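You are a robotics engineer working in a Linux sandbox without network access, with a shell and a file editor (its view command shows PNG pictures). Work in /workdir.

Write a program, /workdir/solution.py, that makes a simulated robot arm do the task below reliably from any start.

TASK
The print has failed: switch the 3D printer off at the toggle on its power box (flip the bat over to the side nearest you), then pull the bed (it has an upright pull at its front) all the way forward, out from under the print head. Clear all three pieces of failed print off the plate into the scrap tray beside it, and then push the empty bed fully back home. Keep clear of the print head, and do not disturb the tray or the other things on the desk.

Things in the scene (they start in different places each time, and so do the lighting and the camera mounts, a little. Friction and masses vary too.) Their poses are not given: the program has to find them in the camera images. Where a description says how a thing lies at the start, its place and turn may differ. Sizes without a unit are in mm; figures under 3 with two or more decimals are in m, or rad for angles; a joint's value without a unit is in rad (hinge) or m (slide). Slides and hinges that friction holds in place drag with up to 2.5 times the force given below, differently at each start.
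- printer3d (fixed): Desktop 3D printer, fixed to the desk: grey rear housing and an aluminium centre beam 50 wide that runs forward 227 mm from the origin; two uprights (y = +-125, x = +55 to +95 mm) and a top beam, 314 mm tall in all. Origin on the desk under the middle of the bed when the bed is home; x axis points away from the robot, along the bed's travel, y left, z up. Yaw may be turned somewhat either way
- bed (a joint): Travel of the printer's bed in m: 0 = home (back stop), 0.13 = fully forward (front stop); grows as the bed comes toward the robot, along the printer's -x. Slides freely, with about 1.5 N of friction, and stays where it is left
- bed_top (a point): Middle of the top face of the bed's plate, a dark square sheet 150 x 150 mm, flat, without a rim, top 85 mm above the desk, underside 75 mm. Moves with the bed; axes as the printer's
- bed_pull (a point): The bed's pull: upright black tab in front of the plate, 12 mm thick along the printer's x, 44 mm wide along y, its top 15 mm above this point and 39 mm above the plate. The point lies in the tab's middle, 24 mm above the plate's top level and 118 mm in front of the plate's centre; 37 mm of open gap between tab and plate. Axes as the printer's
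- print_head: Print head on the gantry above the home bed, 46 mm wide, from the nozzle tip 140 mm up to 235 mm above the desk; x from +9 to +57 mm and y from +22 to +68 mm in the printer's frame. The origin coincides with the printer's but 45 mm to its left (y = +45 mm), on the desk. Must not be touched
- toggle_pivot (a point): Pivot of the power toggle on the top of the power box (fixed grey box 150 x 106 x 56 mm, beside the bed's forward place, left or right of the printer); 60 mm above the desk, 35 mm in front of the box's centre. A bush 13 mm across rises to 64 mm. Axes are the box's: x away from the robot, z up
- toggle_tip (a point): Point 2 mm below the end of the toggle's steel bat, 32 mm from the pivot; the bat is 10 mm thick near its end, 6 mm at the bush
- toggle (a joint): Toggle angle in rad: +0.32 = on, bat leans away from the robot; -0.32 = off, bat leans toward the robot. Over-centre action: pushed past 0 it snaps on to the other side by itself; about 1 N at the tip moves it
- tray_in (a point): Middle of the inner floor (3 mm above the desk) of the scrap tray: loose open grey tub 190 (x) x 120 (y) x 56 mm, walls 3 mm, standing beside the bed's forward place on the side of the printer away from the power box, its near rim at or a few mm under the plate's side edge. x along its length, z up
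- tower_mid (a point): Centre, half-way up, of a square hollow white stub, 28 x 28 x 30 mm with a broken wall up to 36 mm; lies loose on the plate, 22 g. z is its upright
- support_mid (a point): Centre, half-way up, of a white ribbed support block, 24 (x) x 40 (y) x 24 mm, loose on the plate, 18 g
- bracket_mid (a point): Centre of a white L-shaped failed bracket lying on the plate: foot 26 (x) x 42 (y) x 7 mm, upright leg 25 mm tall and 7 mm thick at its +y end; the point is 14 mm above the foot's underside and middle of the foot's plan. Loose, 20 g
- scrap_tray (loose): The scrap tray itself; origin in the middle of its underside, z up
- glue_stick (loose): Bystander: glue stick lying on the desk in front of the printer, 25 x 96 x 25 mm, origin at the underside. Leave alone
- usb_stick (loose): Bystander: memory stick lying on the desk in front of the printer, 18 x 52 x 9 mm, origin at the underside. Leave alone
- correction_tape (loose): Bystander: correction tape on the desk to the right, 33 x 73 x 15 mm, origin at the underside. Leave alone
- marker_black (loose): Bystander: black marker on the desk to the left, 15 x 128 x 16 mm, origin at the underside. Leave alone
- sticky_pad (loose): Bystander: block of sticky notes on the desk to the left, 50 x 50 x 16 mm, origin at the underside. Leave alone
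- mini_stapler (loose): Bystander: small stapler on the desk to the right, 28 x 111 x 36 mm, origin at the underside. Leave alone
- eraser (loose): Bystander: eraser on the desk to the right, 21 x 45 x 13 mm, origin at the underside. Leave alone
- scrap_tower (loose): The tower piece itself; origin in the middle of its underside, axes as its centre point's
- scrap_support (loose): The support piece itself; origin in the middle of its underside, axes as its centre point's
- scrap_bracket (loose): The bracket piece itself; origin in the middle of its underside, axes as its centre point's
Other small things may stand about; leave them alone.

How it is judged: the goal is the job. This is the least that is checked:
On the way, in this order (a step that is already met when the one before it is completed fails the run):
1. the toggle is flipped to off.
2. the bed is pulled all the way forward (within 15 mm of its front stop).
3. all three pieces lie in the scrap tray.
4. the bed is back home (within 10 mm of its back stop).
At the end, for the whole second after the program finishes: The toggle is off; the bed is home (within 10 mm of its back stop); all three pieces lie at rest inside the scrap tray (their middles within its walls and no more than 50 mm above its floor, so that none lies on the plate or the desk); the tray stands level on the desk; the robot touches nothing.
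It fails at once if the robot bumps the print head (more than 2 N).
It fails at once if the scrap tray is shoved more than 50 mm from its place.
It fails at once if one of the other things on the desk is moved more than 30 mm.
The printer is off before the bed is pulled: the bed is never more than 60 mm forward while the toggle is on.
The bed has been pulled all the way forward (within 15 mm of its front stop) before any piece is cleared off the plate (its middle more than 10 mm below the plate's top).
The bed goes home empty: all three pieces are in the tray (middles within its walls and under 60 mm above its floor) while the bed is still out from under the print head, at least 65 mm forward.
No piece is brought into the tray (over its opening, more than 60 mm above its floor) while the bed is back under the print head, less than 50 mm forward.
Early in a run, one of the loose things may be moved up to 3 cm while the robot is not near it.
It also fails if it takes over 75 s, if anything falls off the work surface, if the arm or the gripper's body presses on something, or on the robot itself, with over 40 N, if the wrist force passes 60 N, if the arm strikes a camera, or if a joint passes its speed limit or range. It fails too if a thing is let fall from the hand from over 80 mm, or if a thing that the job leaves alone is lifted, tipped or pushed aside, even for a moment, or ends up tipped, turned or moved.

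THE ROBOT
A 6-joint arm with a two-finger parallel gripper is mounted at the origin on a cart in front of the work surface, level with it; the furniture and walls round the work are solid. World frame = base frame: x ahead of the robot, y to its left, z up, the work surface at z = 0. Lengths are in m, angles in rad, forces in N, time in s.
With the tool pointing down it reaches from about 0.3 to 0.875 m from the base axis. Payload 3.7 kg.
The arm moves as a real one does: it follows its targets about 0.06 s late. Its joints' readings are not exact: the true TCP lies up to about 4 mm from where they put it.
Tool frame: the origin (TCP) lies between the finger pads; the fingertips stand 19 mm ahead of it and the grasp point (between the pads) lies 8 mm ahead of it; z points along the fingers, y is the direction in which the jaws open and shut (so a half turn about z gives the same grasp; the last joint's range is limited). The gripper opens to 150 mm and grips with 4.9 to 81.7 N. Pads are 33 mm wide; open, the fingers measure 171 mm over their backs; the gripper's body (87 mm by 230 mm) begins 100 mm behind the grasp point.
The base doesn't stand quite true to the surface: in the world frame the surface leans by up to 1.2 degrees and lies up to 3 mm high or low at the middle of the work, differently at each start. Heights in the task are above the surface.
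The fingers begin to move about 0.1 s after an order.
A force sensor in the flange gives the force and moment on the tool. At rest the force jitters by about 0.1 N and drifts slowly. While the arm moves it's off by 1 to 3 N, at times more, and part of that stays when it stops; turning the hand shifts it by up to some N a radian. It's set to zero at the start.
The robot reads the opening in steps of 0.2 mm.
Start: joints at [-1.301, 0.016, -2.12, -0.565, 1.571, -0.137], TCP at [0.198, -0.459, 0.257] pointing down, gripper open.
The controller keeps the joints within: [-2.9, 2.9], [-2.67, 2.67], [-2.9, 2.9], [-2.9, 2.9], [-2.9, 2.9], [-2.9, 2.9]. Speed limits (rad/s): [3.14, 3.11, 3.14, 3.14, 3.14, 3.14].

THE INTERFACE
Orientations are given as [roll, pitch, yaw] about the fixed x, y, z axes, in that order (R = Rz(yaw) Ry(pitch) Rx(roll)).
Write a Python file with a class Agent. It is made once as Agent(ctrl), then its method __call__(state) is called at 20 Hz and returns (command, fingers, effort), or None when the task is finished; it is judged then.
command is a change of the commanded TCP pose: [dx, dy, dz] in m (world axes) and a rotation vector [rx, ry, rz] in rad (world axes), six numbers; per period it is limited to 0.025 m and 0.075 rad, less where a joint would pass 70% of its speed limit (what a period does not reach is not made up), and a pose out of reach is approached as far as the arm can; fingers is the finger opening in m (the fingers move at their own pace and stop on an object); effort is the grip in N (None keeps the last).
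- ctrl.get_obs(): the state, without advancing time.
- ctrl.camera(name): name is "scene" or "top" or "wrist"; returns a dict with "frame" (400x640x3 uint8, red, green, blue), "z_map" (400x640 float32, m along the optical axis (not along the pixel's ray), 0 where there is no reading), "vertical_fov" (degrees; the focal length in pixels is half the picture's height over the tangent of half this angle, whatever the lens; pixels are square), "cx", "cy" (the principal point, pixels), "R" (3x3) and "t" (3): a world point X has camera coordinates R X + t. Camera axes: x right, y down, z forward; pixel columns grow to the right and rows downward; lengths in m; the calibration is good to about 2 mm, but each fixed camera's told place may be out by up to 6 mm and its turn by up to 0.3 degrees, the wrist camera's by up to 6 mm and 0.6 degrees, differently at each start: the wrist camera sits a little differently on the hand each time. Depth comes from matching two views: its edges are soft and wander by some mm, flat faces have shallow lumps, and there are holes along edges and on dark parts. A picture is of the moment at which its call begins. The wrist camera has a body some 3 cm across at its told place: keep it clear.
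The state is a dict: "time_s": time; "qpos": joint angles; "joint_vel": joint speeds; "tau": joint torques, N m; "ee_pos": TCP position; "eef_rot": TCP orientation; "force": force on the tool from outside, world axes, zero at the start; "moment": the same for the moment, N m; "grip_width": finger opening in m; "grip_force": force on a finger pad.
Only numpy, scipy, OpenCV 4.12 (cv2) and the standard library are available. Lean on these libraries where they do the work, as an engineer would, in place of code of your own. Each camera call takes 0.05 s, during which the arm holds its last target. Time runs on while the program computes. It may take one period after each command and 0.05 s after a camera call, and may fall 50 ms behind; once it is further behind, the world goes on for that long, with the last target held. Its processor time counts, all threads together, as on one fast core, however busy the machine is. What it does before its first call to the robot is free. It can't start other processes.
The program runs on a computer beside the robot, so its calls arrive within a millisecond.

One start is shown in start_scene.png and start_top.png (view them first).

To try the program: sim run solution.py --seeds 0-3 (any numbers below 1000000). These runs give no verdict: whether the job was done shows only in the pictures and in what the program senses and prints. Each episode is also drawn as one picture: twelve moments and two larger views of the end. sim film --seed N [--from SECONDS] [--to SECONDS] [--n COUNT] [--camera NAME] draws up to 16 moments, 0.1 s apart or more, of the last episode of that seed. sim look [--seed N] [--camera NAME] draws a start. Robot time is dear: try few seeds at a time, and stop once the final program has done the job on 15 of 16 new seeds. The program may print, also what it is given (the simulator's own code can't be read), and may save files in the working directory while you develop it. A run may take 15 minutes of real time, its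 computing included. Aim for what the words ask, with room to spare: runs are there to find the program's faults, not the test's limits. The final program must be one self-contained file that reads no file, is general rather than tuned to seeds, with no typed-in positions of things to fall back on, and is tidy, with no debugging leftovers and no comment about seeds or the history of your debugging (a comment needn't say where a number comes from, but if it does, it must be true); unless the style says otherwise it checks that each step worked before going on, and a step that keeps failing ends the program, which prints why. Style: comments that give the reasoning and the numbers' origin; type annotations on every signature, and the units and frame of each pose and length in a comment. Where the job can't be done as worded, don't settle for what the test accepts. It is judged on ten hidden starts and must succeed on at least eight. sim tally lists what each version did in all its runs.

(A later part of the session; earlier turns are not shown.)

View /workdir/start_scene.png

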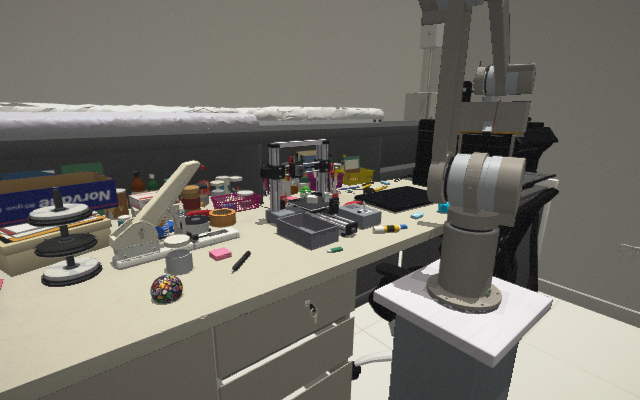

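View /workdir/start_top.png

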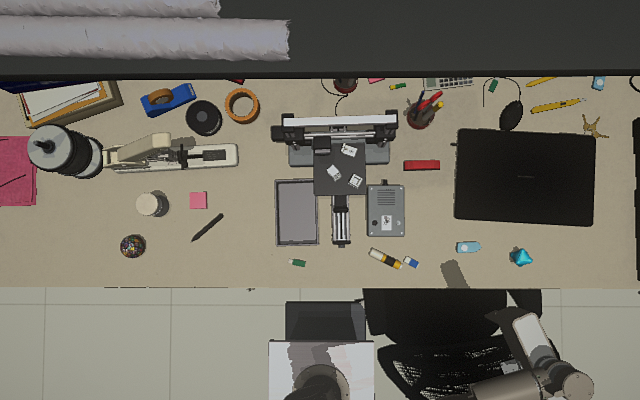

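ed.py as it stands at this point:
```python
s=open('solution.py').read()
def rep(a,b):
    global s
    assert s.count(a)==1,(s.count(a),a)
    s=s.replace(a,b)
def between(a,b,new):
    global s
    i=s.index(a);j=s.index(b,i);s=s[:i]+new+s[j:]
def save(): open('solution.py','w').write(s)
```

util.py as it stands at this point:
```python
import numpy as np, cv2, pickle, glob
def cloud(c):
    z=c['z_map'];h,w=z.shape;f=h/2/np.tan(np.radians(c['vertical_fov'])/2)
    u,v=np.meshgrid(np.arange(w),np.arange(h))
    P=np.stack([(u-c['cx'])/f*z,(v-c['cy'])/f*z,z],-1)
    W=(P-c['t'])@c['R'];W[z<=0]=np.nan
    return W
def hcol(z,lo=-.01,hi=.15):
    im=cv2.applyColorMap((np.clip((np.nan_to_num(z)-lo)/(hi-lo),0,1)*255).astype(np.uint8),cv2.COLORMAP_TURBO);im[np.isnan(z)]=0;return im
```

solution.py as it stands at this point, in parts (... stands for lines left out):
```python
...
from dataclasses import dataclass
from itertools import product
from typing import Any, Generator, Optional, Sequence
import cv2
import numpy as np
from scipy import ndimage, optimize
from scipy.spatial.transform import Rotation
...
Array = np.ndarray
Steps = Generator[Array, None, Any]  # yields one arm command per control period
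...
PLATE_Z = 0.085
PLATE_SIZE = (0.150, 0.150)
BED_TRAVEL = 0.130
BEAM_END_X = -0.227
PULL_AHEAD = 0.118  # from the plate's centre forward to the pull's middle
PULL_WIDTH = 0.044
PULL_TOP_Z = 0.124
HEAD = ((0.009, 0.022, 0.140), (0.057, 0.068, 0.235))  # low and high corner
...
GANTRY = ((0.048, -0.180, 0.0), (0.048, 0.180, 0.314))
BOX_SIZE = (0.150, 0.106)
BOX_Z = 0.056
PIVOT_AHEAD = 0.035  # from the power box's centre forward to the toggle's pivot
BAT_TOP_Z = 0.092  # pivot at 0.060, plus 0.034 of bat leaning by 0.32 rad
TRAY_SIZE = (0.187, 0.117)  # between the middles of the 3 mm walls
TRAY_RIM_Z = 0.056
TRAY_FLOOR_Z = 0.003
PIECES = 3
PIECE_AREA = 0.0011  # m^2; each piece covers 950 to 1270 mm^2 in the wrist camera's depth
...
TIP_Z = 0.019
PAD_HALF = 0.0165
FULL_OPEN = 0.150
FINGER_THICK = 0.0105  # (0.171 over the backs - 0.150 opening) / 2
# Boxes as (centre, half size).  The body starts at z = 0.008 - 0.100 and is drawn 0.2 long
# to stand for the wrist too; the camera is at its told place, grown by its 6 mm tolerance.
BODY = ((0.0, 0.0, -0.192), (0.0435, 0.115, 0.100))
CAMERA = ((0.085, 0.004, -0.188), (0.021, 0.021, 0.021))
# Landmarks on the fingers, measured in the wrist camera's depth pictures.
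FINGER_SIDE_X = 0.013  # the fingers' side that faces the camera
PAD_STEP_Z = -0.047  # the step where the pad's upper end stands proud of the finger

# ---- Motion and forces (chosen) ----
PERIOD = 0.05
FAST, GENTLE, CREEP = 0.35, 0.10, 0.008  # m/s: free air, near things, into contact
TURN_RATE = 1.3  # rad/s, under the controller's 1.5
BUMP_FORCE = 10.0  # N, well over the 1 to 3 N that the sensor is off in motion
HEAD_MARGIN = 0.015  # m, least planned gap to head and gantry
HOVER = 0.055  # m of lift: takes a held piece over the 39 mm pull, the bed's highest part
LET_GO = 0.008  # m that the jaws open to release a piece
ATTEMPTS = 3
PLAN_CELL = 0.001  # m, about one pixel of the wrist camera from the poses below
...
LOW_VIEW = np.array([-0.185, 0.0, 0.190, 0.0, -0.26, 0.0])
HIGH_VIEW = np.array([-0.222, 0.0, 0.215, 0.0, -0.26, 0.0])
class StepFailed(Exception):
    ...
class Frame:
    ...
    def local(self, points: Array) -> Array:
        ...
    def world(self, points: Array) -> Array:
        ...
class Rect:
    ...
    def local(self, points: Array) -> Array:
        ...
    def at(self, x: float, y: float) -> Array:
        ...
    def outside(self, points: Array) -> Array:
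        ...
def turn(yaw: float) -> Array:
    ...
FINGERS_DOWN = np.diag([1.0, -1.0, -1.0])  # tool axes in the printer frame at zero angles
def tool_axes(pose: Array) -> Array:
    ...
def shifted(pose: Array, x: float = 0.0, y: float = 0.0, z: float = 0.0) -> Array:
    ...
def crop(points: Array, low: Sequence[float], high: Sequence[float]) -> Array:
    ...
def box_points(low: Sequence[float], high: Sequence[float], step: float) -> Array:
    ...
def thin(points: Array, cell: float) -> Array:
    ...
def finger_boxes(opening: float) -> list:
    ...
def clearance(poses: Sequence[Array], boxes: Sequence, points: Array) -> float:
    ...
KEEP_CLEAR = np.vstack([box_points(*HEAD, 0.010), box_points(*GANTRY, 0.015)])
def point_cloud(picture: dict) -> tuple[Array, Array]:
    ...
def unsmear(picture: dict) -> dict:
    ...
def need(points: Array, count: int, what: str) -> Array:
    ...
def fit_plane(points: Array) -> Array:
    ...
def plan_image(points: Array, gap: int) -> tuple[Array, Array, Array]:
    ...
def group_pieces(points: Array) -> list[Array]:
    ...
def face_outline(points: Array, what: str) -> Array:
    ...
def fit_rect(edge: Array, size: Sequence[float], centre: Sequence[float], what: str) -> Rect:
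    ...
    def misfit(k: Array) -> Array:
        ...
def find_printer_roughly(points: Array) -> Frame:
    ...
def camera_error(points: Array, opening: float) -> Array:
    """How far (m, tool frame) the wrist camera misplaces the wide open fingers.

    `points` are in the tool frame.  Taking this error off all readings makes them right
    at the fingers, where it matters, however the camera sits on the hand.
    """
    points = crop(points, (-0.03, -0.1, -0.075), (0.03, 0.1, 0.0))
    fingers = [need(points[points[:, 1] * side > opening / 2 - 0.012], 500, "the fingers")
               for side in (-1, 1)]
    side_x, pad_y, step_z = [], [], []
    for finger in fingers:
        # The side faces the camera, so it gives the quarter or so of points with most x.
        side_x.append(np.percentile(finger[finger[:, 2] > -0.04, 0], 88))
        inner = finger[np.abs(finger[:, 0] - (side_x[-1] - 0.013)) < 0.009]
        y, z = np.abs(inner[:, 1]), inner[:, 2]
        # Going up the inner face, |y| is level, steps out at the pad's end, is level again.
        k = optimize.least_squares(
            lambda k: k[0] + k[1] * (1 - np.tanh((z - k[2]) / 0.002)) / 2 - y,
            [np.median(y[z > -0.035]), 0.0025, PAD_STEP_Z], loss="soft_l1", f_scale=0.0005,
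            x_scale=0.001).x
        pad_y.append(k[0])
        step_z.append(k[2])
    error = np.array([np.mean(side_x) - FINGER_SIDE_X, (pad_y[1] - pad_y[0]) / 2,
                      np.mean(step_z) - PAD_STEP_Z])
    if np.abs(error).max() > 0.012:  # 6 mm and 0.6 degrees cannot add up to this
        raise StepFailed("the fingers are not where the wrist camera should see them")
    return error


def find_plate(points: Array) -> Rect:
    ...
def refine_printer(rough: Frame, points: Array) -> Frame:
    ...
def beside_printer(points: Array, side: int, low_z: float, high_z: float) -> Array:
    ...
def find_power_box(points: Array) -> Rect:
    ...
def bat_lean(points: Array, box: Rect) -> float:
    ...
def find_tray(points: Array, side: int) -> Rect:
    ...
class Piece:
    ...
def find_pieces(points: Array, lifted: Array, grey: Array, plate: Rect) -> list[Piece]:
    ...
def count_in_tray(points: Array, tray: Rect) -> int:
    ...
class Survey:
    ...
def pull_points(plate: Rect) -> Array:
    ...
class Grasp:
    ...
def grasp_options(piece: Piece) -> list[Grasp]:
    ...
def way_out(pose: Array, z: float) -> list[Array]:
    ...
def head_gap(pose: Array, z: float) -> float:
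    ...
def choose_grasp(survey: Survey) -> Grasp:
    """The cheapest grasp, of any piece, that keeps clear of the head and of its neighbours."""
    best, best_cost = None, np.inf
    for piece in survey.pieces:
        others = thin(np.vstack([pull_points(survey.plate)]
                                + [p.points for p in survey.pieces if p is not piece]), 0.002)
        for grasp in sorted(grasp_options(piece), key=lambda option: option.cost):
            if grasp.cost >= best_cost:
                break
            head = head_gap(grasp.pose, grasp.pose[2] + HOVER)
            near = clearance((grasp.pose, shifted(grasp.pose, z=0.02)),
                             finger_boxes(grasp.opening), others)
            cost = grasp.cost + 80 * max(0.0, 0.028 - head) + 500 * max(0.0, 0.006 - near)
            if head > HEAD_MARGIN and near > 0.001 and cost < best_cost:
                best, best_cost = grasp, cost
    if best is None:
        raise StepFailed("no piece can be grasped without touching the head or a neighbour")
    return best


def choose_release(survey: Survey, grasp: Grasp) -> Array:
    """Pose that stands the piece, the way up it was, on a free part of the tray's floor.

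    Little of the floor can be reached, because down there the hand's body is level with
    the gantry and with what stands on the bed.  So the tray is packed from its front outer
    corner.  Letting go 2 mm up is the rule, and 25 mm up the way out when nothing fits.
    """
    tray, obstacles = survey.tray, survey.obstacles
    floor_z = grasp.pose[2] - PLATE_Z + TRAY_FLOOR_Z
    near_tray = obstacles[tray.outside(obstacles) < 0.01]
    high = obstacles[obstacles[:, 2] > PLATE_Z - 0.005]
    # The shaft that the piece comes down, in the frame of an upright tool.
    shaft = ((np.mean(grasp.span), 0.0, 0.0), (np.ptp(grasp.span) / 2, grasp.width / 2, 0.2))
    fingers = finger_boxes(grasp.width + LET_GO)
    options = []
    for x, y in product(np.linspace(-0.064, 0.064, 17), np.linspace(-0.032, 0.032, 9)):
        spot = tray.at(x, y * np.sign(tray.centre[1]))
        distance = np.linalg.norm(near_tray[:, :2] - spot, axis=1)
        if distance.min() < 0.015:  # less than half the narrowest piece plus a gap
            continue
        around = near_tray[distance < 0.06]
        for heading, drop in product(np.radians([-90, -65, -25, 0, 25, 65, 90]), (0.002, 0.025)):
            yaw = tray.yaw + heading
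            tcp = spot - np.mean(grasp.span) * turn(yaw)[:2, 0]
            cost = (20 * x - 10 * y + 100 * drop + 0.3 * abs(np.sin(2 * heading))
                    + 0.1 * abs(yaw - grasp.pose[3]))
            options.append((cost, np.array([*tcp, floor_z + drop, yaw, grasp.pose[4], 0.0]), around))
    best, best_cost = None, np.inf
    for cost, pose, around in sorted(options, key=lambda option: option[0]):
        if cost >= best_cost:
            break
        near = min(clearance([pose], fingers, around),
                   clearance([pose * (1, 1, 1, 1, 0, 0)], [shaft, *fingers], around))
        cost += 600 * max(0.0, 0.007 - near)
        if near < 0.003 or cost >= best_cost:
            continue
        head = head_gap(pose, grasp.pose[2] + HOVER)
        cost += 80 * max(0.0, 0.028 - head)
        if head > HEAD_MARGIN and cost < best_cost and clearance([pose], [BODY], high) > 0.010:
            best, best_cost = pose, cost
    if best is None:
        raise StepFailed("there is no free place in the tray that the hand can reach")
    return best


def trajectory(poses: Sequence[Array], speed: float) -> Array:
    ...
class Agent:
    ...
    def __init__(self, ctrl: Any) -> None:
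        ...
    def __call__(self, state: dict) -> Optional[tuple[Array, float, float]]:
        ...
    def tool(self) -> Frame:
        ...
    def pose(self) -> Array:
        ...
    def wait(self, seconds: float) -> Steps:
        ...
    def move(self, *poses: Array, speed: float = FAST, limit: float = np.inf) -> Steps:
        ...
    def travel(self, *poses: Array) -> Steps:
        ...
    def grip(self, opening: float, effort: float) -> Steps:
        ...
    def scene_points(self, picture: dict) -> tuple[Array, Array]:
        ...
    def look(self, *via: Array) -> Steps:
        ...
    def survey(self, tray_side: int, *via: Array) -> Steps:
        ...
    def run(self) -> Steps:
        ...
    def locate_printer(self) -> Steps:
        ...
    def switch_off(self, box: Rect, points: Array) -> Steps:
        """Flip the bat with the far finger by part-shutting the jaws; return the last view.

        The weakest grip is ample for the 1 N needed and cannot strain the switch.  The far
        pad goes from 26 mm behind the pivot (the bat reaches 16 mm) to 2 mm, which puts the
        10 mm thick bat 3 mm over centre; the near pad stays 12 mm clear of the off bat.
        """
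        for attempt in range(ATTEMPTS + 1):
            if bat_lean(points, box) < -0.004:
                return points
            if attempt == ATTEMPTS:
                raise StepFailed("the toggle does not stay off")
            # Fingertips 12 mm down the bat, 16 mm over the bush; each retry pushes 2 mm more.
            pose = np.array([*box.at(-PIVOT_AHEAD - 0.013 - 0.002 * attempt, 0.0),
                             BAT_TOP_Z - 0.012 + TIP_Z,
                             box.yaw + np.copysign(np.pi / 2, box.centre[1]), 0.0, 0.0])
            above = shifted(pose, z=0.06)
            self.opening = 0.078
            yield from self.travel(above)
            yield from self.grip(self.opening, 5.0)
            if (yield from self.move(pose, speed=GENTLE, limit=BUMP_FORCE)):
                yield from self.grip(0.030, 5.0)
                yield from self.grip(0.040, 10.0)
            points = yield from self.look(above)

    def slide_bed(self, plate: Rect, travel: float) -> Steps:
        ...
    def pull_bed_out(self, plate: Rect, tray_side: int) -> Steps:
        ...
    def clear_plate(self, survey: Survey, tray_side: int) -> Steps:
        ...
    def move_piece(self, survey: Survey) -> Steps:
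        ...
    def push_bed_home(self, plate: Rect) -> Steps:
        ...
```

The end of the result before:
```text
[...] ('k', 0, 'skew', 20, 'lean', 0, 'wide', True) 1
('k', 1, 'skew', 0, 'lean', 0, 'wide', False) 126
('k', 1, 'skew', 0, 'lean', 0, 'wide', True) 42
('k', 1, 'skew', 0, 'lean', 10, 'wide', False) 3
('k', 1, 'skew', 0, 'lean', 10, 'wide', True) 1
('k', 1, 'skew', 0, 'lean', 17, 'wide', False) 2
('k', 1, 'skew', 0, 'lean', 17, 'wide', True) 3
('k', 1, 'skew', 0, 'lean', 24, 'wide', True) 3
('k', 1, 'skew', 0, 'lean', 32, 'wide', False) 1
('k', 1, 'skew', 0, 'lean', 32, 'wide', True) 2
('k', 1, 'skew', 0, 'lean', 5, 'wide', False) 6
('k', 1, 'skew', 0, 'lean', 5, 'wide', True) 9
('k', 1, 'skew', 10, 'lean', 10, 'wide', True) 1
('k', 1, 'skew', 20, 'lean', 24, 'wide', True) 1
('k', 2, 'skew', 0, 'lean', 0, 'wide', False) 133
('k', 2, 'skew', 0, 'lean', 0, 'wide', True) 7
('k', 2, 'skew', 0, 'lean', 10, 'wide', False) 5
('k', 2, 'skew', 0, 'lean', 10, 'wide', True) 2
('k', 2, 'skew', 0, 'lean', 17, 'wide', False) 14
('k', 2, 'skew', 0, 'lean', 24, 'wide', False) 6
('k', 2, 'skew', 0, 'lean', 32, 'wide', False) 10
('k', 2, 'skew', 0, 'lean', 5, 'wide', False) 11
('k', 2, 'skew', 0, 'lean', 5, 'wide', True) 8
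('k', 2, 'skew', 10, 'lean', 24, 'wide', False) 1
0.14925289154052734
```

```bash
cd /workdir; python3 - <<'E'
from ed import *
rep('''corner.  Letting go 2 mm up is the rule, and 25 mm up the way out when nothing fits.
''','''corner.  As a rule the piece is let go 2 mm up.  Where that does not fit it is let go
    25 mm up (fingers over a neighbour), or 10 mm up with the hand leaning further back.
''')
between("        for heading, drop in","    best, best_cost = None, np.inf\n    for cost, pose, around",'''        for heading, (drop, lean) in product(np.radians([-90, -65, -25, 0, 25, 65, 90]),
                                             ((0.002, 0.0), (0.025, 0.0), (0.010, 0.25))):
            yaw = tray.yaw + heading
            tcp = spot - np.mean(grasp.span) * turn(yaw)[:2, 0]
            pose = np.array([*tcp, floor_z + drop, yaw, grasp.pose[4] - lean, 0.0])
            cost = (20 * x - 10 * y + 100 * drop + 10 * lean + 0.3 * abs(np.sin(2 * heading))
                    + 0.1 * abs(yaw - grasp.pose[3]))
            options.append((cost, pose, around))
''')
save()
E
OPENBLAS_NUM_THREADS=1 python3 mc.py | grep -v "'k'"; cat solution.py wrap.txt cal.txt > dev.py; sim run dev.py --seeds 1,3,4,5
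```

```text
there is no free place in the tray that the hand can reach [-0.11496819 -0.10397831] [(2, array([-0.174, -0.016]), -1.15)]
('drop', np.float64(0.002)) 587
('drop', np.float64(0.01)) 4
('drop', np.float64(0.025)) 8
0.2317643165588379
seed 1: ran (52.38 s, 0.83 s of it while the program computed)
  peaks (forces smoothed over 0.04 s; joint_speed as a share of its limit): {'wrist_N': 20.67, 'joint_speed': 0.61}
  printed:
    0.0 camera_error [0.01] [ 0.2424 -5.054   0.1628]
    2.5 find_plate [0.01] (array([ -9.859 , -10.9773]), np.float64(0.31))
    2.5 bat_lean [0.01] 9.3
    8.0 bat_lean [0.01] -9.4
    8.0 find_plate [0.01] (array([-14.5347,   0.2343]), np.float64(0.59))
       9.8 grip 0.0000 -> 0.0441 [-0.6  4.3 -3.3]
       11.6 guarded True [ 7.  -1.6 -8.1] left [-0. -0.  0.]
       12.3 guarded False [ 6.9 -1.1 -6.4] left [-6.8 -0.   0. ]
    13.8 find_plate [0.01] (array([-128.6738,    1.019 ]), np.float64(-0.26))
    13.8 find_pieces [0.02] [[-151.0, 21.0, 26.0, 43.0], [-153.0, -38.0, 33.0, 32.0], [-68.0, 35.0, 31.0, 47.0]]
    13.8 count_in_tray [0.01] (0, array([-133.7881, -133.5699]), np.float64(-0.1))
    13.8 choose_grasp [0.03] (array([-0.1521,  0.021 ,  0.108 , -0.2634, -0.    ,  0.    ]), 'w 0.0258 o 0.0438 c 0.28 head 0.069')
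    13.8 choose_release [0.07] [-0.1818 -0.1561  0.028  -1.5725 -0.      0.    ]
       16.1 grip 0.0000 -> 0.0239 [-0.7  0.  -0.6]
    21.4 find_plate [0.02] (array([-128.9046,    0.7974]), np.float64(-0.15))
    21.4 find_pieces [0.02] [[-153.0, -38.0, 32.0, 31.0], [-68.0, 34.0, 45.0, 31.0]]
    21.4 count_in_tray [0.01] (1, array([-133.9153, -133.6863]), np.float64(-0.5))
    21.4 choose_grasp [0.02] (array([-0.1534, -0.0384,  0.108 , -0.2052, -0.    ,  0.    ]), 'w 0.0322 o 0.0502 c 0.34 head 0.094')
    21.4 choose_release [0.06] [-0.1658 -0.1169  0.028  -1.5796 -0.      0.    ]
       23.6 grip 0.0000 -> 0.0280 [-0.3  0.3 -0.6]
    29.1 find_plate [0.02] (array([-128.8771,    1.2079]), np.float64(-0.28))
    29.1 find_pieces [0.02] [[-68.0, 36.0, 31.0, 49.0]]
    29.1 count_in_tray [0.01] (2, array([-133.6059, -134.7666]), np.float64(-0.8))
    29.1 choose_grasp [0.02] (array([-0.0704,  0.0357,  0.1074,  0.0132, -0.0873,  0.    ]), 'w 0.0486 o 0.0666 c 2.66 head 0.027')
    29.1 choose_release [0.05] [-0.128  -0.1348  0.0274 -0.0139 -0.0873  0.    ]
       31.5 grip 0.0000 -> 0.0419 [ 0.1 -0.5 -0.6]
    35.9 find_plate [0.02] (array([-128.8382,    0.939 ]), np.float64(-0.19))
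    35.9 find_pieces [0.01] []
    35.9 count_in_tray [0.01] (3, array([-133.8945, -134.3639]), np.float64(-0.6))
       39.1 guarded False [-2.  -0.1  4.5] left [ 0.   0.  -6.7]
    TOUCH dz [ 0.1168 -0.525   1.6668] 0.700000002907708
       43.4 guarded False [-3.8  1.5  7.8] left [ 0.  -0.  -6.4]
    TOUCH dz [ 0.201  -0.4722  1.4734] 0.4000000030461581
       46.5 grip 0.0000 -> 0.0441 [-2.3 -3.5 -1.2]
       49.5 guarded False [-9.9 -3.1  8.8] left [4.4 0.  0. ]
    51.0 find_plate [0.01] (array([ 1.3365, -0.0336]), np.float64(-0.06))
    Done: printer off, three pieces in the tray, bed home.
    /workdir/data/r_691_-16.pkl
seed 3: ran (53.43 s, 0.88 s of it while the program computed)
  peaks (forces smoothed over 0.04 s; joint_speed as a share of its limit): {'wrist_N': 19.44, 'joint_speed': 0.69}
  printed:
    0.0 camera_error [0.02] [ 3.0818 -0.7858 -1.7722]
    2.6 find_plate [0.01] (array([4.7333, 5.0792]), np.float64(-0.64))
    2.6 bat_lean [0.01] 8.1
    8.2 bat_lean [0.01] -10.0
    8.2 find_plate [0.01] (array([-12.2721,   0.244 ]), np.float64(-0.36))
       10.2 grip 0.0000 -> 0.0441 [ 0.6 -1.9 -3.6]
       11.9 guarded True [  5.1   7.9 -11.4] left [-0.  0.  0.]
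       13.1 guarded False [ 6.  -0.1 -3.7] left [-4.4  0.   0. ]
    14.6 find_plate [0.02] (array([-130.4091,    2.2408]), np.float64(-0.36))
    14.6 find_pieces [0.02] [[-166.0, -13.0, 42.0, 27.0], [-123.0, -34.0, 43.0, 26.0], [-75.0, 29.0, 37.0, 33.0]]
    14.6 count_in_tray [0.01] (0, array([-140.1466, -132.4566]), np.float64(-0.5))
    14.6 choose_grasp [0.05] (array([-0.1233, -0.0344,  0.108 , -0.1414, -0.    ,  0.    ]), 'w 0.0432 o 0.0612 c 0.45 head 0.064')
    14.6 choose_release [0.09] [-0.1804 -0.1478  0.028  -1.1439 -0.      0.    ]
       16.9 grip 0.0000 -> 0.0401 [-0.1  0.3 -1.1]
    21.8 find_plate [0.01] (array([-130.7197,    1.6588]), np.float64(-0.42))
    21.8 find_pieces [0.02] [[-166.0, -13.0, 43.0, 27.0], [-74.0, 30.0, 38.0, 33.0]]
    21.8 count_in_tray [0.01] (1, array([-140.028 , -132.4625]), np.float64(-0.6))
    21.8 choose_grasp [0.02] (array([-0.1654, -0.0053,  0.108 ,  1.5349, -0.    ,  0.    ]), 'w 0.0269 o 0.0449 c 0.42 head 0.058')
    21.8 choose_release [0.07] [-0.1162 -0.1489  0.028   1.5601 -0.      0.    ]
       24.8 grip 0.0000 -> 0.0258 [-0.3 -0.2 -0.4]
    29.8 find_plate [0.02] (array([-130.4183,    2.025 ]), np.float64(-0.26))
    29.8 find_pieces [0.02] [[-74.0, 30.0, 38.0, 33.0]]
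    29.8 count_in_tray [0.02] (2, array([-140.0971, -132.3166]), np.float64(-0.4))
    29.8 choose_grasp [0.01] (array([-0.0773,  0.0293,  0.1094,  0.1848, -0.0873,  0.    ]), 'w 0.0332 o 0.0512 c 0.53 head 0.032')
    29.8 choose_release [0.08] [-0.0794 -0.1487  0.0294 -0.0066 -0.0873  0.    ]
       32.2 grip 0.0000 -> 0.0280 [-0.1  0.2 -1. ]
    36.8 find_plate [0.01] (array([-130.5448,    1.9033]), np.float64(-0.45))
    36.8 find_pieces [0.02] []
    36.8 count_in_tray [0.01] (3, array([-140.2826, -132.3075]), np.float64(-0.2))
       40.3 guarded False [-2.8 -0.2  4.7] left [ 0.  -0.  -5.5]
    TOUCH dz [ 0.2407 -0.5209  0.8702] -0.49999999653844995
       44.6 guarded False [-1.8  0.9  6.3] left [ 0.   0.  -5.8]
    TOUCH dz [ 0.2299 -0.5181  1.1237] -0.19999999667690005
       47.8 grip 0.0000 -> 0.0441 [ 0.5 -6.5 -3.9]
       49.7 guarded True [-0.8 -4.   4.1] left [0. 0. 0.]
       50.6 guarded False [-8.3 -1.1  7.7] left [6. 0. 0.]
    52.1 find_plate [0.01] (array([-0.7897, -0.3784]), np.float64(-0.25))
    Done: printer off, three pieces in the tray, bed home.
    /workdir/data/r_637_53.pkl
seed 4: ran (52.78 s, 0.82 s of it while the program computed)
  peaks (forces smoothed over 0.04 s; joint_speed as a share of its limit): {'wrist_N': 21.7, 'joint_speed': 0.65}
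  printed:
    0.0 camera_error [0.01] [ 3.9183 -0.8415  5.8489]
    2.5 find_plate [0.01] (array([-1.3834, -3.6291]), np.float64(0.43))
    2.5 bat_lean [0.01] 8.8
    8.0 bat_lean [0.01] -9.6
    8.0 find_plate [0.01] (array([-16.7828,  -0.5776]), np.float64(-0.17))
       9.8 grip 0.0000 -> 0.0441 [ 0.3 -2.8 -2.9]
       11.6 guarded True [  3.4   7.2 -13.5] left [-0. -0. -0.]
       12.8 guarded False [ 7.1 -0.4 -2.6] left [-3.6 -0.  -0. ]
    14.2 find_plate [0.02] (array([-130.7686,    1.6481]), np.float64(-0.25))
    14.2 find_pieces [0.02] [[-164.0, 33.0, 27.0, 43.0], [-118.0, 42.0, 43.0, 27.0], [-95.0, -23.0, 34.0, 34.0]]
    14.2 count_in_tray [0.01] (0, array([-130.0037, -134.0222]), np.float64(-0.4))
    14.2 choose_grasp [0.03] (array([-0.1641,  0.0332,  0.108 ,  0.1468, -0.    ,  0.    ]), 'w 0.0428 o 0.0608 c 0.44 head 0.076')
    14.2 choose_release [0.07] [-0.1702 -0.1579  0.028   1.5636 -0.      0.    ]
       16.5 grip 0.0000 -> 0.0399 [-0.3 -0.3 -0.3]
    21.9 find_plate [0.01] (array([-130.7103,    1.0466]), np.float64(0.09))
    21.9 find_pieces [0.02] [[-118.0, 41.0, 43.0, 28.0], [-95.0, -22.0, 34.0, 34.0]]
    21.9 count_in_tray [0.01] (1, array([-129.7431, -133.9834]), np.float64(-0.2))
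    21.9 choose_grasp [0.04] (array([-0.0955, -0.0229,  0.108 ,  0.6494, -0.    ,  0.    ]), 'w 0.0339 o 0.0519 c 0.40 head 0.039')
    21.9 choose_release [0.06] [-0.1617 -0.1191  0.028   1.5669 -0.      0.    ]
       24.5 grip 0.0000 -> 0.0282 [-0.3  0.2 -1.1]
    29.7 find_plate [0.01] (array([-130.335 ,    0.6633]), np.float64(0.07))
    29.7 find_pieces [0.02] [[-117.0, 41.0, 43.0, 29.0]]
    29.7 count_in_tray [0.01] (2, array([-129.7591, -134.0692]), np.float64(-0.2))
    29.7 choose_grasp [0.02] (array([-0.1183,  0.0415,  0.106 , -0.0221, -0.    ,  0.    ]), 'w 0.0433 o 0.0613 c 2.44 head 0.043')
    29.7 choose_release [0.04] [-0.1231 -0.1341  0.026  -0.0038 -0.      0.    ]
       32.0 grip 0.0000 -> 0.0419 [-0.3 -0.3 -0.6]
    36.3 find_plate [0.01] (array([-130.3252,    0.8857]), np.float64(-0.17))
    36.3 find_pieces [0.01] []
    36.3 count_in_tray [0.02] (3, array([-129.6284, -134.1509]), np.float64(-0.0))
       39.6 guarded False [-0.8  0.9  4. ] left [-0.   0.  -6.1]
    TOUCH dz [ 0.2282 -0.1201  0.9491] 0.1000000031846221
       44.0 guarded False [-1.9  0.7  4.4] left [-0.  -0.  -6.1]
    TOUCH dz [ 0.0874 -0.0573  0.7561] 0.1000000031846221
       47.2 grip 0.0000 -> 0.0441 [-1.6 -6.5 -3.3]
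       49.1 guarded True [-0.7  3.6 -4.6] left [-0. -0. -0.]
       49.9 guarded False [-12.8   1.6  12.6] left [ 6.4  0.  -0. ]
    51.4 find_plate [0.01] (array([-0.9187, -0.0534]), np.float64(0.03))
    Done: printer off, three pieces in the tray, bed home.
    /workdir/data/r_683_-43.pkl
seed 5: ran (52.44 s, 0.84 s of it while the program computed)
  peaks (forces smoothed over 0.04 s; joint_speed as a share of its limit): {'wrist_N': 18.63, 'joint_speed': 0.62}
  printed:
    0.0 camera_error [0.02] [7.2097 0.6266 3.0467]
    2.5 find_plate [0.01] (array([-7.0889, -1.6738]), np.float64(0.18))
    2.5 bat_lean [0.01] 8.9
    7.9 bat_lean [0.01] -9.2
    7.9 find_plate [0.02] (array([-12.928 ,   1.3071]), np.float64(0.14))
       9.8 grip 0.0000 -> 0.0441 [-0.7 -1.  -2. ]
       11.6 guarded True [  8.    1.4 -12.1] left [-0. -0. -0.]
       12.6 guarded False [ 5.3 -3.4 -3.2] left [-5.6 -0.  -0. ]
    14.0 find_plate [0.01] (array([-128.7229,   -0.6752]), np.float64(-0.27))
    14.0 find_pieces [0.02] [[-149.0, 34.0, 26.0, 42.0], [-141.0, -38.0, 44.0, 28.0], [-70.0, 21.0, 40.0, 32.0]]
    14.0 count_in_tray [0.01] (0, array([-129.0134,  131.5726]), np.float64(0.6))
    14.0 choose_grasp [0.03] (array([-0.1348, -0.0321,  0.108 ,  0.7888, -0.    ,  0.    ]), 'w 0.0284 o 0.0464 c 0.36 head 0.065')
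    14.0 choose_release [0.06] [-0.1778  0.1425  0.028   0.4464 -0.      0.    ]
       16.6 grip 0.0000 -> 0.0258 [ 0.1  0.2 -0.2]
    20.7 find_plate [0.02] (array([-128.287 ,   -0.5629]), np.float64(0.25))
    20.7 find_pieces [0.02] [[-149.0, 34.0, 26.0, 42.0], [-72.0, 21.0, 37.0, 32.0]]
    20.7 count_in_tray [0.01] (1, array([-129.0416,  131.4717]), np.float64(0.6))
    20.7 choose_grasp [0.02] (array([-0.1492,  0.0324,  0.108 , -1.3666, -0.    ,  0.    ]), 'w 0.0261 o 0.0441 c 0.40 head 0.038')
    20.7 choose_release [0.05] [-0.1213  0.1542  0.028  -1.5605 -0.      0.    ]
       23.7 grip 0.0000 -> 0.0239 [-0.3 -0.3 -0.4]
    28.5 find_plate [0.01] (array([-128.7548,   -0.2645]), np.float64(0.07))
    28.5 find_pieces [0.01] [[-73.0, 21.0, 37.0, 33.0]]
    28.5 count_in_tray [0.01] (2, array([-128.9343,  131.5117]), np.float64(0.4))
    28.5 choose_grasp [0.01] (array([-0.0749,  0.0205,  0.1094,  0.091 , -0.0873,  0.    ]), 'w 0.0326 o 0.0506 c 0.51 head 0.030')
    28.5 choose_release [0.13] [-0.0834  0.1479  0.0524  0.0078 -0.0873  0.    ]
       31.0 grip 0.0000 -> 0.0282 [-0.5  0.1 -1.1]
    35.3 find_plate [0.01] (array([-128.5425,   -0.2298]), np.float64(0.02))
    35.3 find_pieces [0.02] []
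    35.3 count_in_tray [0.01] (3, array([-129.0789,  131.8501]), np.float64(0.5))
       38.8 guarded False [-4.  -0.9  7.2] left [-0.  -0.  -4.9]
    TOUCH dz [ 0.1636 -0.4808  0.0181] -1.0999999962614941
       43.2 guarded False [-4.4  0.8  8.9] left [-0.  -0.  -5.5]
    TOUCH dz [ 0.1644 -0.51    0.6175] -0.4999999965384222
       46.4 grip 0.0000 -> 0.0441 [ 0.2  2.4 -1.6]
       48.3 guarded True [-7.   3.6  1.2] left [ 0. -0. -0.]
       49.6 guarded False [-11.   -1.3  10.2] left [ 2.8  0.  -0. ]
    51.1 find_plate [0.01] (array([ 0.5587, -0.4908]), np.float64(0.16))
    Done: printer off, three pieces in the tray, bed home.
    /workdir/data/r_631_22.pkl
seed 1 drawn, picture: /workdir/pics/film_12_1.png
seed 3 drawn, picture: /workdir/pics/film_12_3.png
seed 4 drawn, picture: /workdir/pics/film_12_4.png
seed 5 drawn, picture: /workdir/pics/film_12_5.png
4 run
```

```bash
cd /workdir; cat > t5.py <<'E'
from util import *
from solution import *
class C:
    def __init__(s,st):s.st=st
    def get_obs(s):return s.st
np.set_printoptions(precision=1,suppress=True)
for fn in sorted(glob.glob('data/r_*')):
    d=pickle.load(open(fn,'rb'));F=Frame(*d['F']);last=0
    for p in d['pics']:
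        t=p['st']['time_s'];tr=[s for s in d['tr'] if last<s['time_s']<t and s['grip_force']>10 and F.local(s['ee_pos'])[2]<.035];last=t
        if not tr or not (abs(tr[-1]['grip_width']-.024)<.001 or abs(tr[-1]['grip_width']-.04)<.001): continue
        a=Agent(C(p['st']));a.printer=F;a.camera_error=d['e'];P,g=a.scene_points(p);r=F.local(tr[-1]['ee_pos'])
        Q=P[(np.linalg.norm(P[:,:2]-r[:2],axis=1)<.026)&(P[:,2]>.02)&(P[:,2]<.03)]
        print(fn,d['e']*1e3,round(tr[-1]['eef_rot'][2],1),(np.percentile(Q[:,:2],[3,97],axis=0).mean(0)-r[:2])*1e3)
E
python3 t5.py
```

View /workdir/pics/film_12_1.png

```text
data/r_631_22.pkl [7.2 0.6 3. ] -1.5 [-3.   2.2]
data/r_637_53.pkl [ 3.1 -0.8 -1.8] -1.1 [-3.7 -2.6]
data/r_670_8.pkl [-0.1  0.8 -1.6] 1.7 [-3.8  4.1]
data/r_672_6.pkl [-0.1  0.8 -1.6] 1.7 [-4.1  3.5]
data/r_683_-43.pkl [ 3.9 -0.8  5.8] 1.5 [-0.4  3.6]
data/r_688_-4.pkl [-1.3  0.1  1.1] 1.4 [-2.9 -2.4]
data/r_691_-16.pkl [ 0.2 -5.1  0.2] -1.5 [-3.4 -3.1]
```

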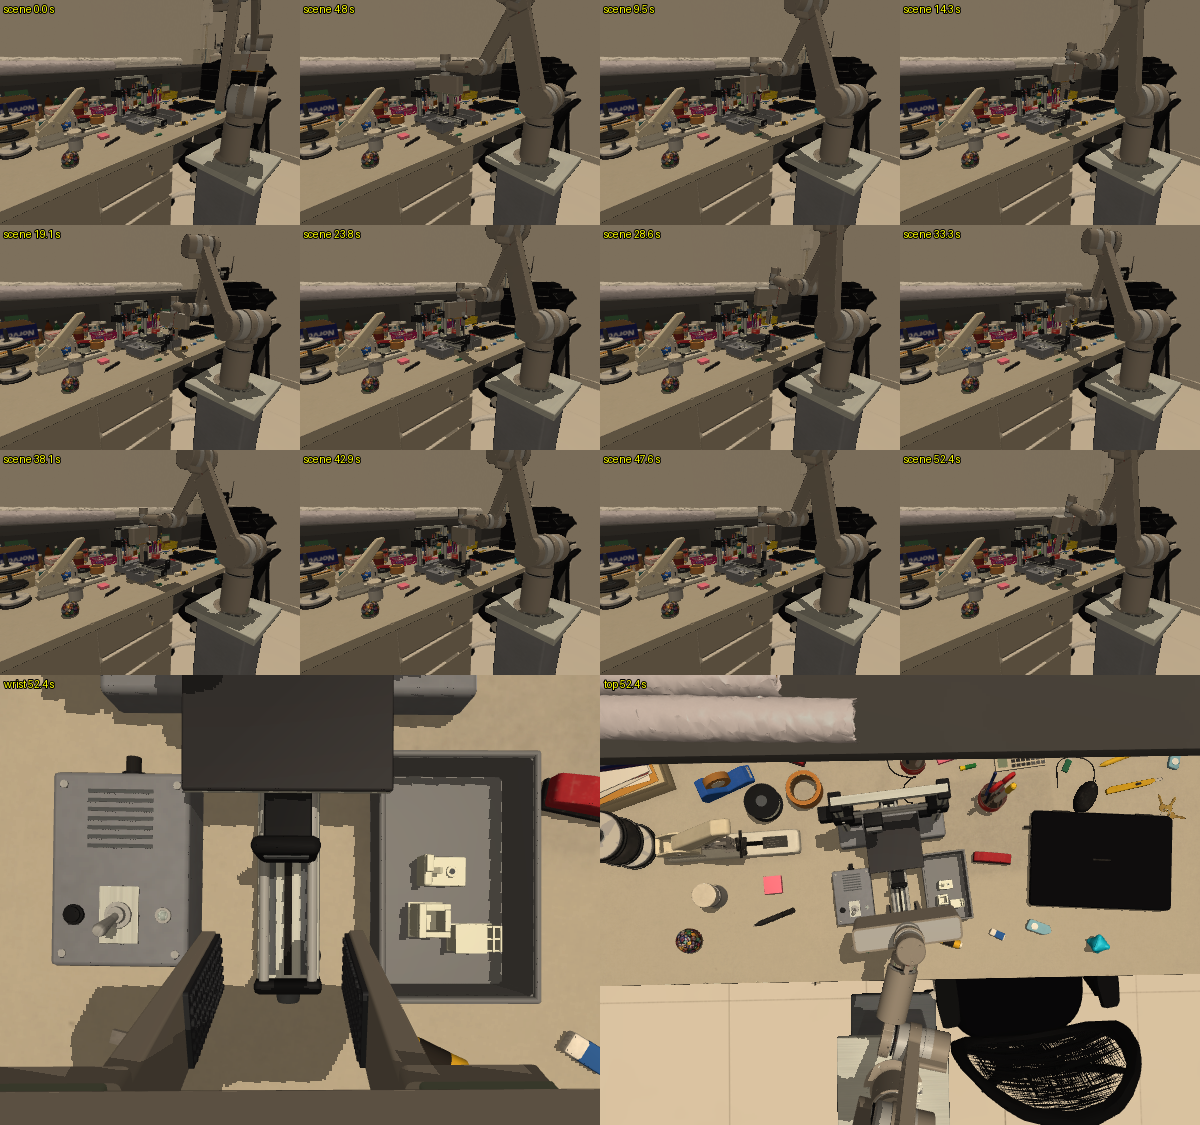

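```bash
cd /workdir; python3 - <<'E'
from ed import *
between("# Landmarks on the fingers","\n# ---- Motion",'''# The step where a pad's upper end stands proud of its finger, measured in depth pictures.
PAD_STEP_Z = -0.047
''')
rep("FINGER_SIDE_X","PAD_HALF")
rep("0.35, 0.10, 0.008 ","0.30, 0.10, 0.008 ")
rep("TURN_RATE = 1.3  # rad/s, under the controller's 1.5","TURN_RATE = 1.2  # rad/s; the last joint must also undo the base's turn, within 70% of 3.14")
rep("self.grip(0.030, 5.0)","self.grip(0.028, 5.0)")
rep('''to 2 mm, which puts the
        10 mm thick bat 3 mm over centre; the near pad stays 12 mm''','''to 1 mm, which puts the
        10 mm thick bat 4 mm over centre; the near pad stays 11 mm''')
save()
E
cat solution.py wrap.txt > dev.py; sim run dev.py --seeds 6-10 | grep -v "guarded True\|find_plate"
```

```text
seed 6: ran (47.21 s, 0.81 s of it while the program computed)
  peaks (forces smoothed over 0.04 s; joint_speed as a share of its limit): {'wrist_N': 20.13, 'joint_speed': 0.58}
  printed:
    0.0 camera_error [0.02] [-0.6035  0.9162 -3.9165]
    2.9 bat_lean [0.01] 7.0
    8.7 bat_lean [0.01] -10.8
       10.6 grip 0.0000 -> 0.0441 [ 0.5 -1.5 -3.5]
       13.6 guarded False [ 6.2 -0.1 -3.9] left [-4.4 -0.   0. ]
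    15.0 find_pieces [0.02] [[-168.0, -3.0, 32.0, 32.0], [-121.0, -41.0, 26.0, 43.0], [-83.0, 16.0, 46.0, 31.0]]
    15.0 count_in_tray [0.01] (0, array([-133.4009, -133.355 ]), np.float64(-0.0))
    15.0 choose_grasp [0.03] (array([-0.1677, -0.0028,  0.108 , -1.1841, -0.    ,  0.    ]), 'w 0.0315 o 0.0495 c 0.43 head 0.058')
    15.0 choose_release [0.06] [-0.1814 -0.1572  0.028  -1.5714 -0.      0.    ]
       18.0 grip 0.0000 -> 0.0284 [-0.4 -0.2 -0.7]
    23.1 find_pieces [0.02] [[-121.0, -41.0, 27.0, 43.0], [-85.0, 16.0, 44.0, 28.0]]
    23.1 count_in_tray [0.01] (1, array([-133.3516, -133.5866]), np.float64(-0.0))
    23.1 choose_grasp [0.02] (array([-0.1214, -0.0413,  0.108 ,  0.7264, -0.    ,  0.    ]), 'w 0.0426 o 0.0606 c 0.50 head 0.054')
    23.1 choose_release [0.06] [-0.1653 -0.1179  0.028   1.5701 -0.      0.    ]
       25.7 grip 0.0000 -> 0.0401 [ 0.2  0.  -0.8]
    31.0 find_pieces [0.02] [[-85.0, 16.0, 45.0, 30.0]]
    31.0 count_in_tray [0.01] (2, array([-133.5449, -133.7559]), np.float64(-0.2))
    31.0 choose_grasp [0.01] (array([-0.0842,  0.0175,  0.1139,  1.2587, -0.5585,  0.    ]), 'w 0.0299 o 0.0479 c 1.54 head 0.026')
    31.0 choose_release [0.06] [-0.1096 -0.1484  0.0339  1.5666 -0.5585  0.    ]
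       34.1 grip 0.0000 -> 0.0256 [ 0.3 -0.2 -0.3]
    39.6 find_pieces [0.01] []
    39.6 count_in_tray [0.01] (3, array([-133.5184, -133.01  ]), np.float64(-0.2))
       41.6 grip 0.0000 -> 0.0441 [ 3.2 -5.4 -8.4]
       44.4 guarded False [-12.4  -1.3  11.7] left [6. 0. 0.]
    Done: printer off, three pieces in the tray, bed home.
    /workdir/data/r_652_65.pkl
seed 7: ran (48.38 s, 0.78 s of it while the program computed)
  peaks (forces smoothed over 0.04 s; joint_speed as a share of its limit): {'wrist_N': 22.34, 'joint_speed': 0.62}
  printed:
    0.0 camera_error [0.02] [-0.7314 -2.5863 -1.1148]
    2.7 bat_lean [0.01] 7.2
    8.3 bat_lean [0.01] -10.3
       10.2 grip 0.0000 -> 0.0441 [-0.6 -5.7 -4.9]
       13.2 guarded False [6.5 1.3 4.2] left [-3.6  0.   0. ]
    14.7 find_pieces [0.02] [[-169.0, 34.0, 28.0, 42.0], [-135.0, -30.0, 27.0, 44.0], [-78.0, -34.0, 36.0, 32.0]]
    14.7 count_in_tray [0.01] (0, array([-133.5711, -133.1373]), np.float64(-0.5))
    14.7 choose_grasp [0.03] (array([-0.1272, -0.0331,  0.108 , -0.3435, -0.    ,  0.    ]), 'w 0.0271 o 0.0451 c 0.31 head 0.056')
    14.7 choose_release [0.07] [-0.1737 -0.1488  0.028   1.5616 -0.      0.    ]
       17.1 grip 0.0000 -> 0.0258 [-0.1 -0.4 -1.2]
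    23.2 find_pieces [0.02] [[-169.0, 34.0, 27.0, 42.0], [-80.0, -35.0, 36.0, 32.0]]
    23.2 count_in_tray [0.01] (1, array([-133.5612, -132.7774]), np.float64(-0.5))
    23.2 choose_grasp [0.02] (array([-0.1691,  0.0323,  0.108 , -1.4464, -0.    ,  0.    ]), 'w 0.0269 o 0.0449 c 0.41 head 0.060')
    23.2 choose_release [0.05] [-0.1258 -0.1585  0.028  -1.5803 -0.      0.    ]
       26.4 grip 0.0000 -> 0.0239 [-0.8  0.2 -0.3]
    31.7 find_pieces [0.02] [[-78.0, -35.0, 38.0, 32.0]]
    31.7 count_in_tray [0.01] (2, array([-133.7471, -132.7849]), np.float64(-0.3))
    31.7 choose_grasp [0.01] (array([-0.0804, -0.0349,  0.1094,  0.0902, -0.0873,  0.    ]), 'w 0.0318 o 0.0498 c 0.50 head 0.036')
    31.7 choose_release [0.08] [-0.0937 -0.1146  0.0294 -1.5755 -0.0873  0.    ]
       34.1 grip 0.0000 -> 0.0280 [-0.2  0.3 -0.3]
    40.6 find_pieces [0.02] []
    40.6 count_in_tray [0.01] (3, array([-133.7045, -133.1883]), np.float64(-0.8))
       42.5 grip 0.0000 -> 0.0441 [ 1.9 -2.9 -5.3]
       45.5 guarded False [-10.6   1.8  12.2] left [ 4.4 -0.   0. ]
    Done: printer off, three pieces in the tray, bed home.
    /workdir/data/r_661_-51.pkl
seed 8: ran (48.25 s, 0.95 s of it while the program computed)
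  peaks (forces smoothed over 0.04 s; joint_speed as a share of its limit): {'wrist_N': 19.42, 'joint_speed': 0.58}
  printed:
    0.0 camera_error [0.01] [-1.2732 -2.7582 -1.8749]
    2.7 bat_lean [0.01] 7.2
    9.1 bat_lean [0.01] -10.1
       11.7 grip 0.0000 -> 0.0441 [ 0.6 10.  -2.7]
       14.9 guarded False [ 6.4 -2.  -2.6] left [-2.8  0.   0. ]
    16.3 find_pieces [0.02] [[-172.0, -29.0, 42.0, 26.0], [-152.0, 45.0, 32.0, 32.0], [-86.0, -33.0, 43.0, 27.0]]
    16.3 count_in_tray [0.01] (0, array([-138.947 ,  132.9727]), np.float64(-0.7))
    16.3 choose_grasp [0.03] (array([-0.1516,  0.0451,  0.108 , -0.2994, -0.    ,  0.    ]), 'w 0.0322 o 0.0502 c 0.35 head 0.067')
    16.3 choose_release [0.08] [-0.1707  0.157   0.028  -1.5826 -0.      0.    ]
       18.7 grip 0.0000 -> 0.0280 [ 0.1 -0.1 -0.6]
    24.4 find_pieces [0.02] [[-172.0, -30.0, 43.0, 27.0], [-85.0, -32.0, 44.0, 28.0]]
    24.4 count_in_tray [0.01] (1, array([-138.677 ,  132.8655]), np.float64(-0.3))
    24.4 choose_grasp [0.02] (array([-0.1726, -0.0307,  0.108 ,  1.0786, -0.    ,  0.    ]), 'w 0.0270 o 0.0450 c 0.38 head 0.091')
    24.4 choose_release [0.07] [-0.1236  0.1488  0.028  -0.0054 -0.      0.    ]
       27.2 grip 0.0000 -> 0.0239 [-0.1 -0.2 -0.8]
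    32.0 find_pieces [0.02] [[-85.0, -32.0, 42.0, 28.0]]
    32.0 count_in_tray [0.01] (2, array([-138.6059,  132.929 ]), np.float64(-0.8))
    32.0 choose_grasp [0.02] (array([-0.0845, -0.0275,  0.112 ,  1.4395, -0.2967,  0.    ]), 'w 0.0280 o 0.0460 c 1.02 head 0.017')
    32.0 choose_release [0.20] [-0.0943  0.1184  0.055   0.4229 -0.2967  0.    ]
       35.4 grip 0.0000 -> 0.0256 [ 0.2  0.  -0.8]
    40.4 find_pieces [0.02] []
    40.4 count_in_tray [0.01] (3, array([-138.7074,  132.7865]), np.float64(-0.5))
       42.3 grip 0.0000 -> 0.0441 [-1.9  9.8 -1.9]
       45.4 guarded False [-7.9 -0.2  6.6] left [3.6 0.  0. ]
    Done: printer off, three pieces in the tray, bed home.
    /workdir/data/r_686_-50.pkl
seed 9: ran (45.05 s, 0.85 s of it while the program computed)
  peaks (forces smoothed over 0.04 s; joint_speed as a share of its limit): {'wrist_N': 18.59, 'joint_speed': 0.6}
  printed:
    0.0 camera_error [0.01] [-0.2702  1.5712 -1.1851]
    2.9 bat_lean [0.01] 7.5
    8.8 bat_lean [0.01] -9.9
       10.8 grip 0.0000 -> 0.0441 [-0.6  5.8 -3.6]
       13.4 guarded False [ 8.9 -0.7 -9.3] left [-6.  0.  0.]
    14.8 find_pieces [0.02] [[-135.0, 35.0, 26.0, 43.0], [-112.0, -37.0, 33.0, 34.0], [-68.0, 27.0, 30.0, 44.0]]
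    14.8 count_in_tray [0.02] (0, array([-138.7884,  132.3426]), np.float64(-1.4))
    14.8 choose_grasp [0.03] (array([-0.1341,  0.034 ,  0.108 , -0.8699, -0.    ,  0.    ]), 'w 0.0256 o 0.0436 c 0.34 head 0.028')
    14.8 choose_release [0.07] [-0.1932  0.1502  0.028   0.412  -0.      0.    ]
       17.5 grip 0.0000 -> 0.0239 [-0.6 -0.1 -0.5]
    22.3 find_pieces [0.02] [[-111.0, -37.0, 33.0, 35.0], [-67.0, 27.0, 32.0, 44.0]]
    22.3 count_in_tray [0.02] (1, array([-138.6051,  132.9675]), np.float64(-1.1))
    22.3 choose_grasp [0.02] (array([-0.1111, -0.0375,  0.108 ,  0.9909, -0.    ,  0.    ]), 'w 0.0345 o 0.0525 c 0.44 head 0.039')
    22.3 choose_release [0.06] [-0.1465  0.1411  0.028  -0.0197 -0.      0.    ]
       25.2 grip 0.0000 -> 0.0280 [-0.4  0.3 -1.3]
    29.9 find_pieces [0.02] [[-67.0, 27.0, 33.0, 43.0]]
    29.9 count_in_tray [0.01] (2, array([-138.8343,  132.9479]), np.float64(-1.6))
    29.9 choose_grasp [0.02] (array([-0.0699,  0.0266,  0.1086,  0.1774, -0.1745,  0.    ]), 'w 0.0433 o 0.0613 c 2.80 head 0.040')
    29.9 choose_release [0.05] [-0.1021  0.1399  0.0286 -0.0285 -0.1745  0.    ]
       32.4 grip 0.0000 -> 0.0410 [-0.3  0.1 -1.2]
    37.0 find_pieces [0.02] []
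    37.0 count_in_tray [0.01] (3, array([-138.6498,  132.6925]), np.float64(-1.6))
       38.9 grip 0.0000 -> 0.0441 [ 1.1  5.4 -4. ]
       42.1 guarded False [-13.8   1.2  11. ] left [2.4 0.  0. ]
    Done: printer off, three pieces in the tray, bed home.
    /workdir/data/r_676_8.pkl
seed 10: ran (46.53 s, 0.88 s of it while the program computed)
  peaks (forces smoothed over 0.04 s; joint_speed as a share of its limit): {'wrist_N': 20.13, 'joint_speed': 0.61}
  printed:
    0.0 camera_error [0.01] [-3.949  -4.7374  3.4488]
    3.0 bat_lean [0.01] 10.4
    8.7 bat_lean [0.01] -8.2
       10.6 grip 0.0000 -> 0.0441 [-0.6 -2.5 -2.2]
       13.3 guarded False [ 6.6  0.4 -2.4] left [-5.6  0.  -0. ]
    14.8 find_pieces [0.02] [[-167.0, -5.0, 26.0, 44.0], [-116.0, 20.0, 34.0, 32.0], [-68.0, 6.0, 51.0, 31.0]]
    14.8 count_in_tray [0.02] (0, array([-129.2251, -132.9449]), np.float64(-0.7))
    14.8 choose_grasp [0.03] (array([-0.1681, -0.0043,  0.108 , -0.8268, -0.    ,  0.    ]), 'w 0.0255 o 0.0435 c 0.34 head 0.063')
    14.8 choose_release [0.05] [-0.1775 -0.1548  0.028  -1.5834 -0.      0.    ]
       17.4 grip 0.0000 -> 0.0239 [-0.1 -0.8 -0.5]
    22.7 find_pieces [0.02] [[-116.0, 19.0, 33.0, 32.0], [-67.0, 5.0, 50.0, 34.0]]
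    22.7 count_in_tray [0.02] (1, array([-129.5141, -132.9507]), np.float64(-0.6))
    22.7 choose_grasp [0.02] (array([-0.1205,  0.016 ,  0.1131,  0.6509, -0.4189,  0.    ]), 'w 0.0319 o 0.0499 c 1.22 head 0.097')
    22.7 choose_release [0.07] [-0.1476 -0.1215  0.0331  1.1241 -0.4189  0.    ]
       25.3 grip 0.0000 -> 0.0280 [ 0.  -0.6 -0.7]
    30.0 find_pieces [0.02] [[-69.0, 4.0, 47.0, 30.0]]
    30.0 count_in_tray [0.01] (2, array([-129.4424, -132.9085]), np.float64(-0.5))
    30.0 choose_grasp [0.02] (array([-0.0705,  0.0043,  0.1074, -0.2431, -0.0873,  0.    ]), 'w 0.0472 o 0.0652 c 2.67 head 0.026')
    30.0 choose_release [0.05] [-0.1137 -0.1631  0.0274 -1.5799 -0.0873  0.    ]
       32.5 grip 0.0000 -> 0.0419 [-0.4 -0.2 -0.6]
    38.6 find_pieces [0.01] []
    38.6 count_in_tray [0.01] (3, array([-129.2651, -132.4439]), np.float64(-0.8))
       40.5 grip 0.0000 -> 0.0441 [-2.  -7.7 -3. ]
       43.6 guarded False [-14.4   0.1  14.4] left [ 3.6 -0.  -0. ]
    Done: printer off, three pieces in the tray, bed home.
    /workdir/data/r_660_48.pkl
seed 6 drawn, picture: /workdir/pics/film_17_6.png
seed 7 drawn, picture: /workdir/pics/film_17_7.png
seed 8 drawn, picture: /workdir/pics/film_17_8.png
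seed 9 drawn, picture: /workdir/pics/film_17_9.png
seed 10 drawn, picture: /workdir/pics/film_17_10.png
5 run
```

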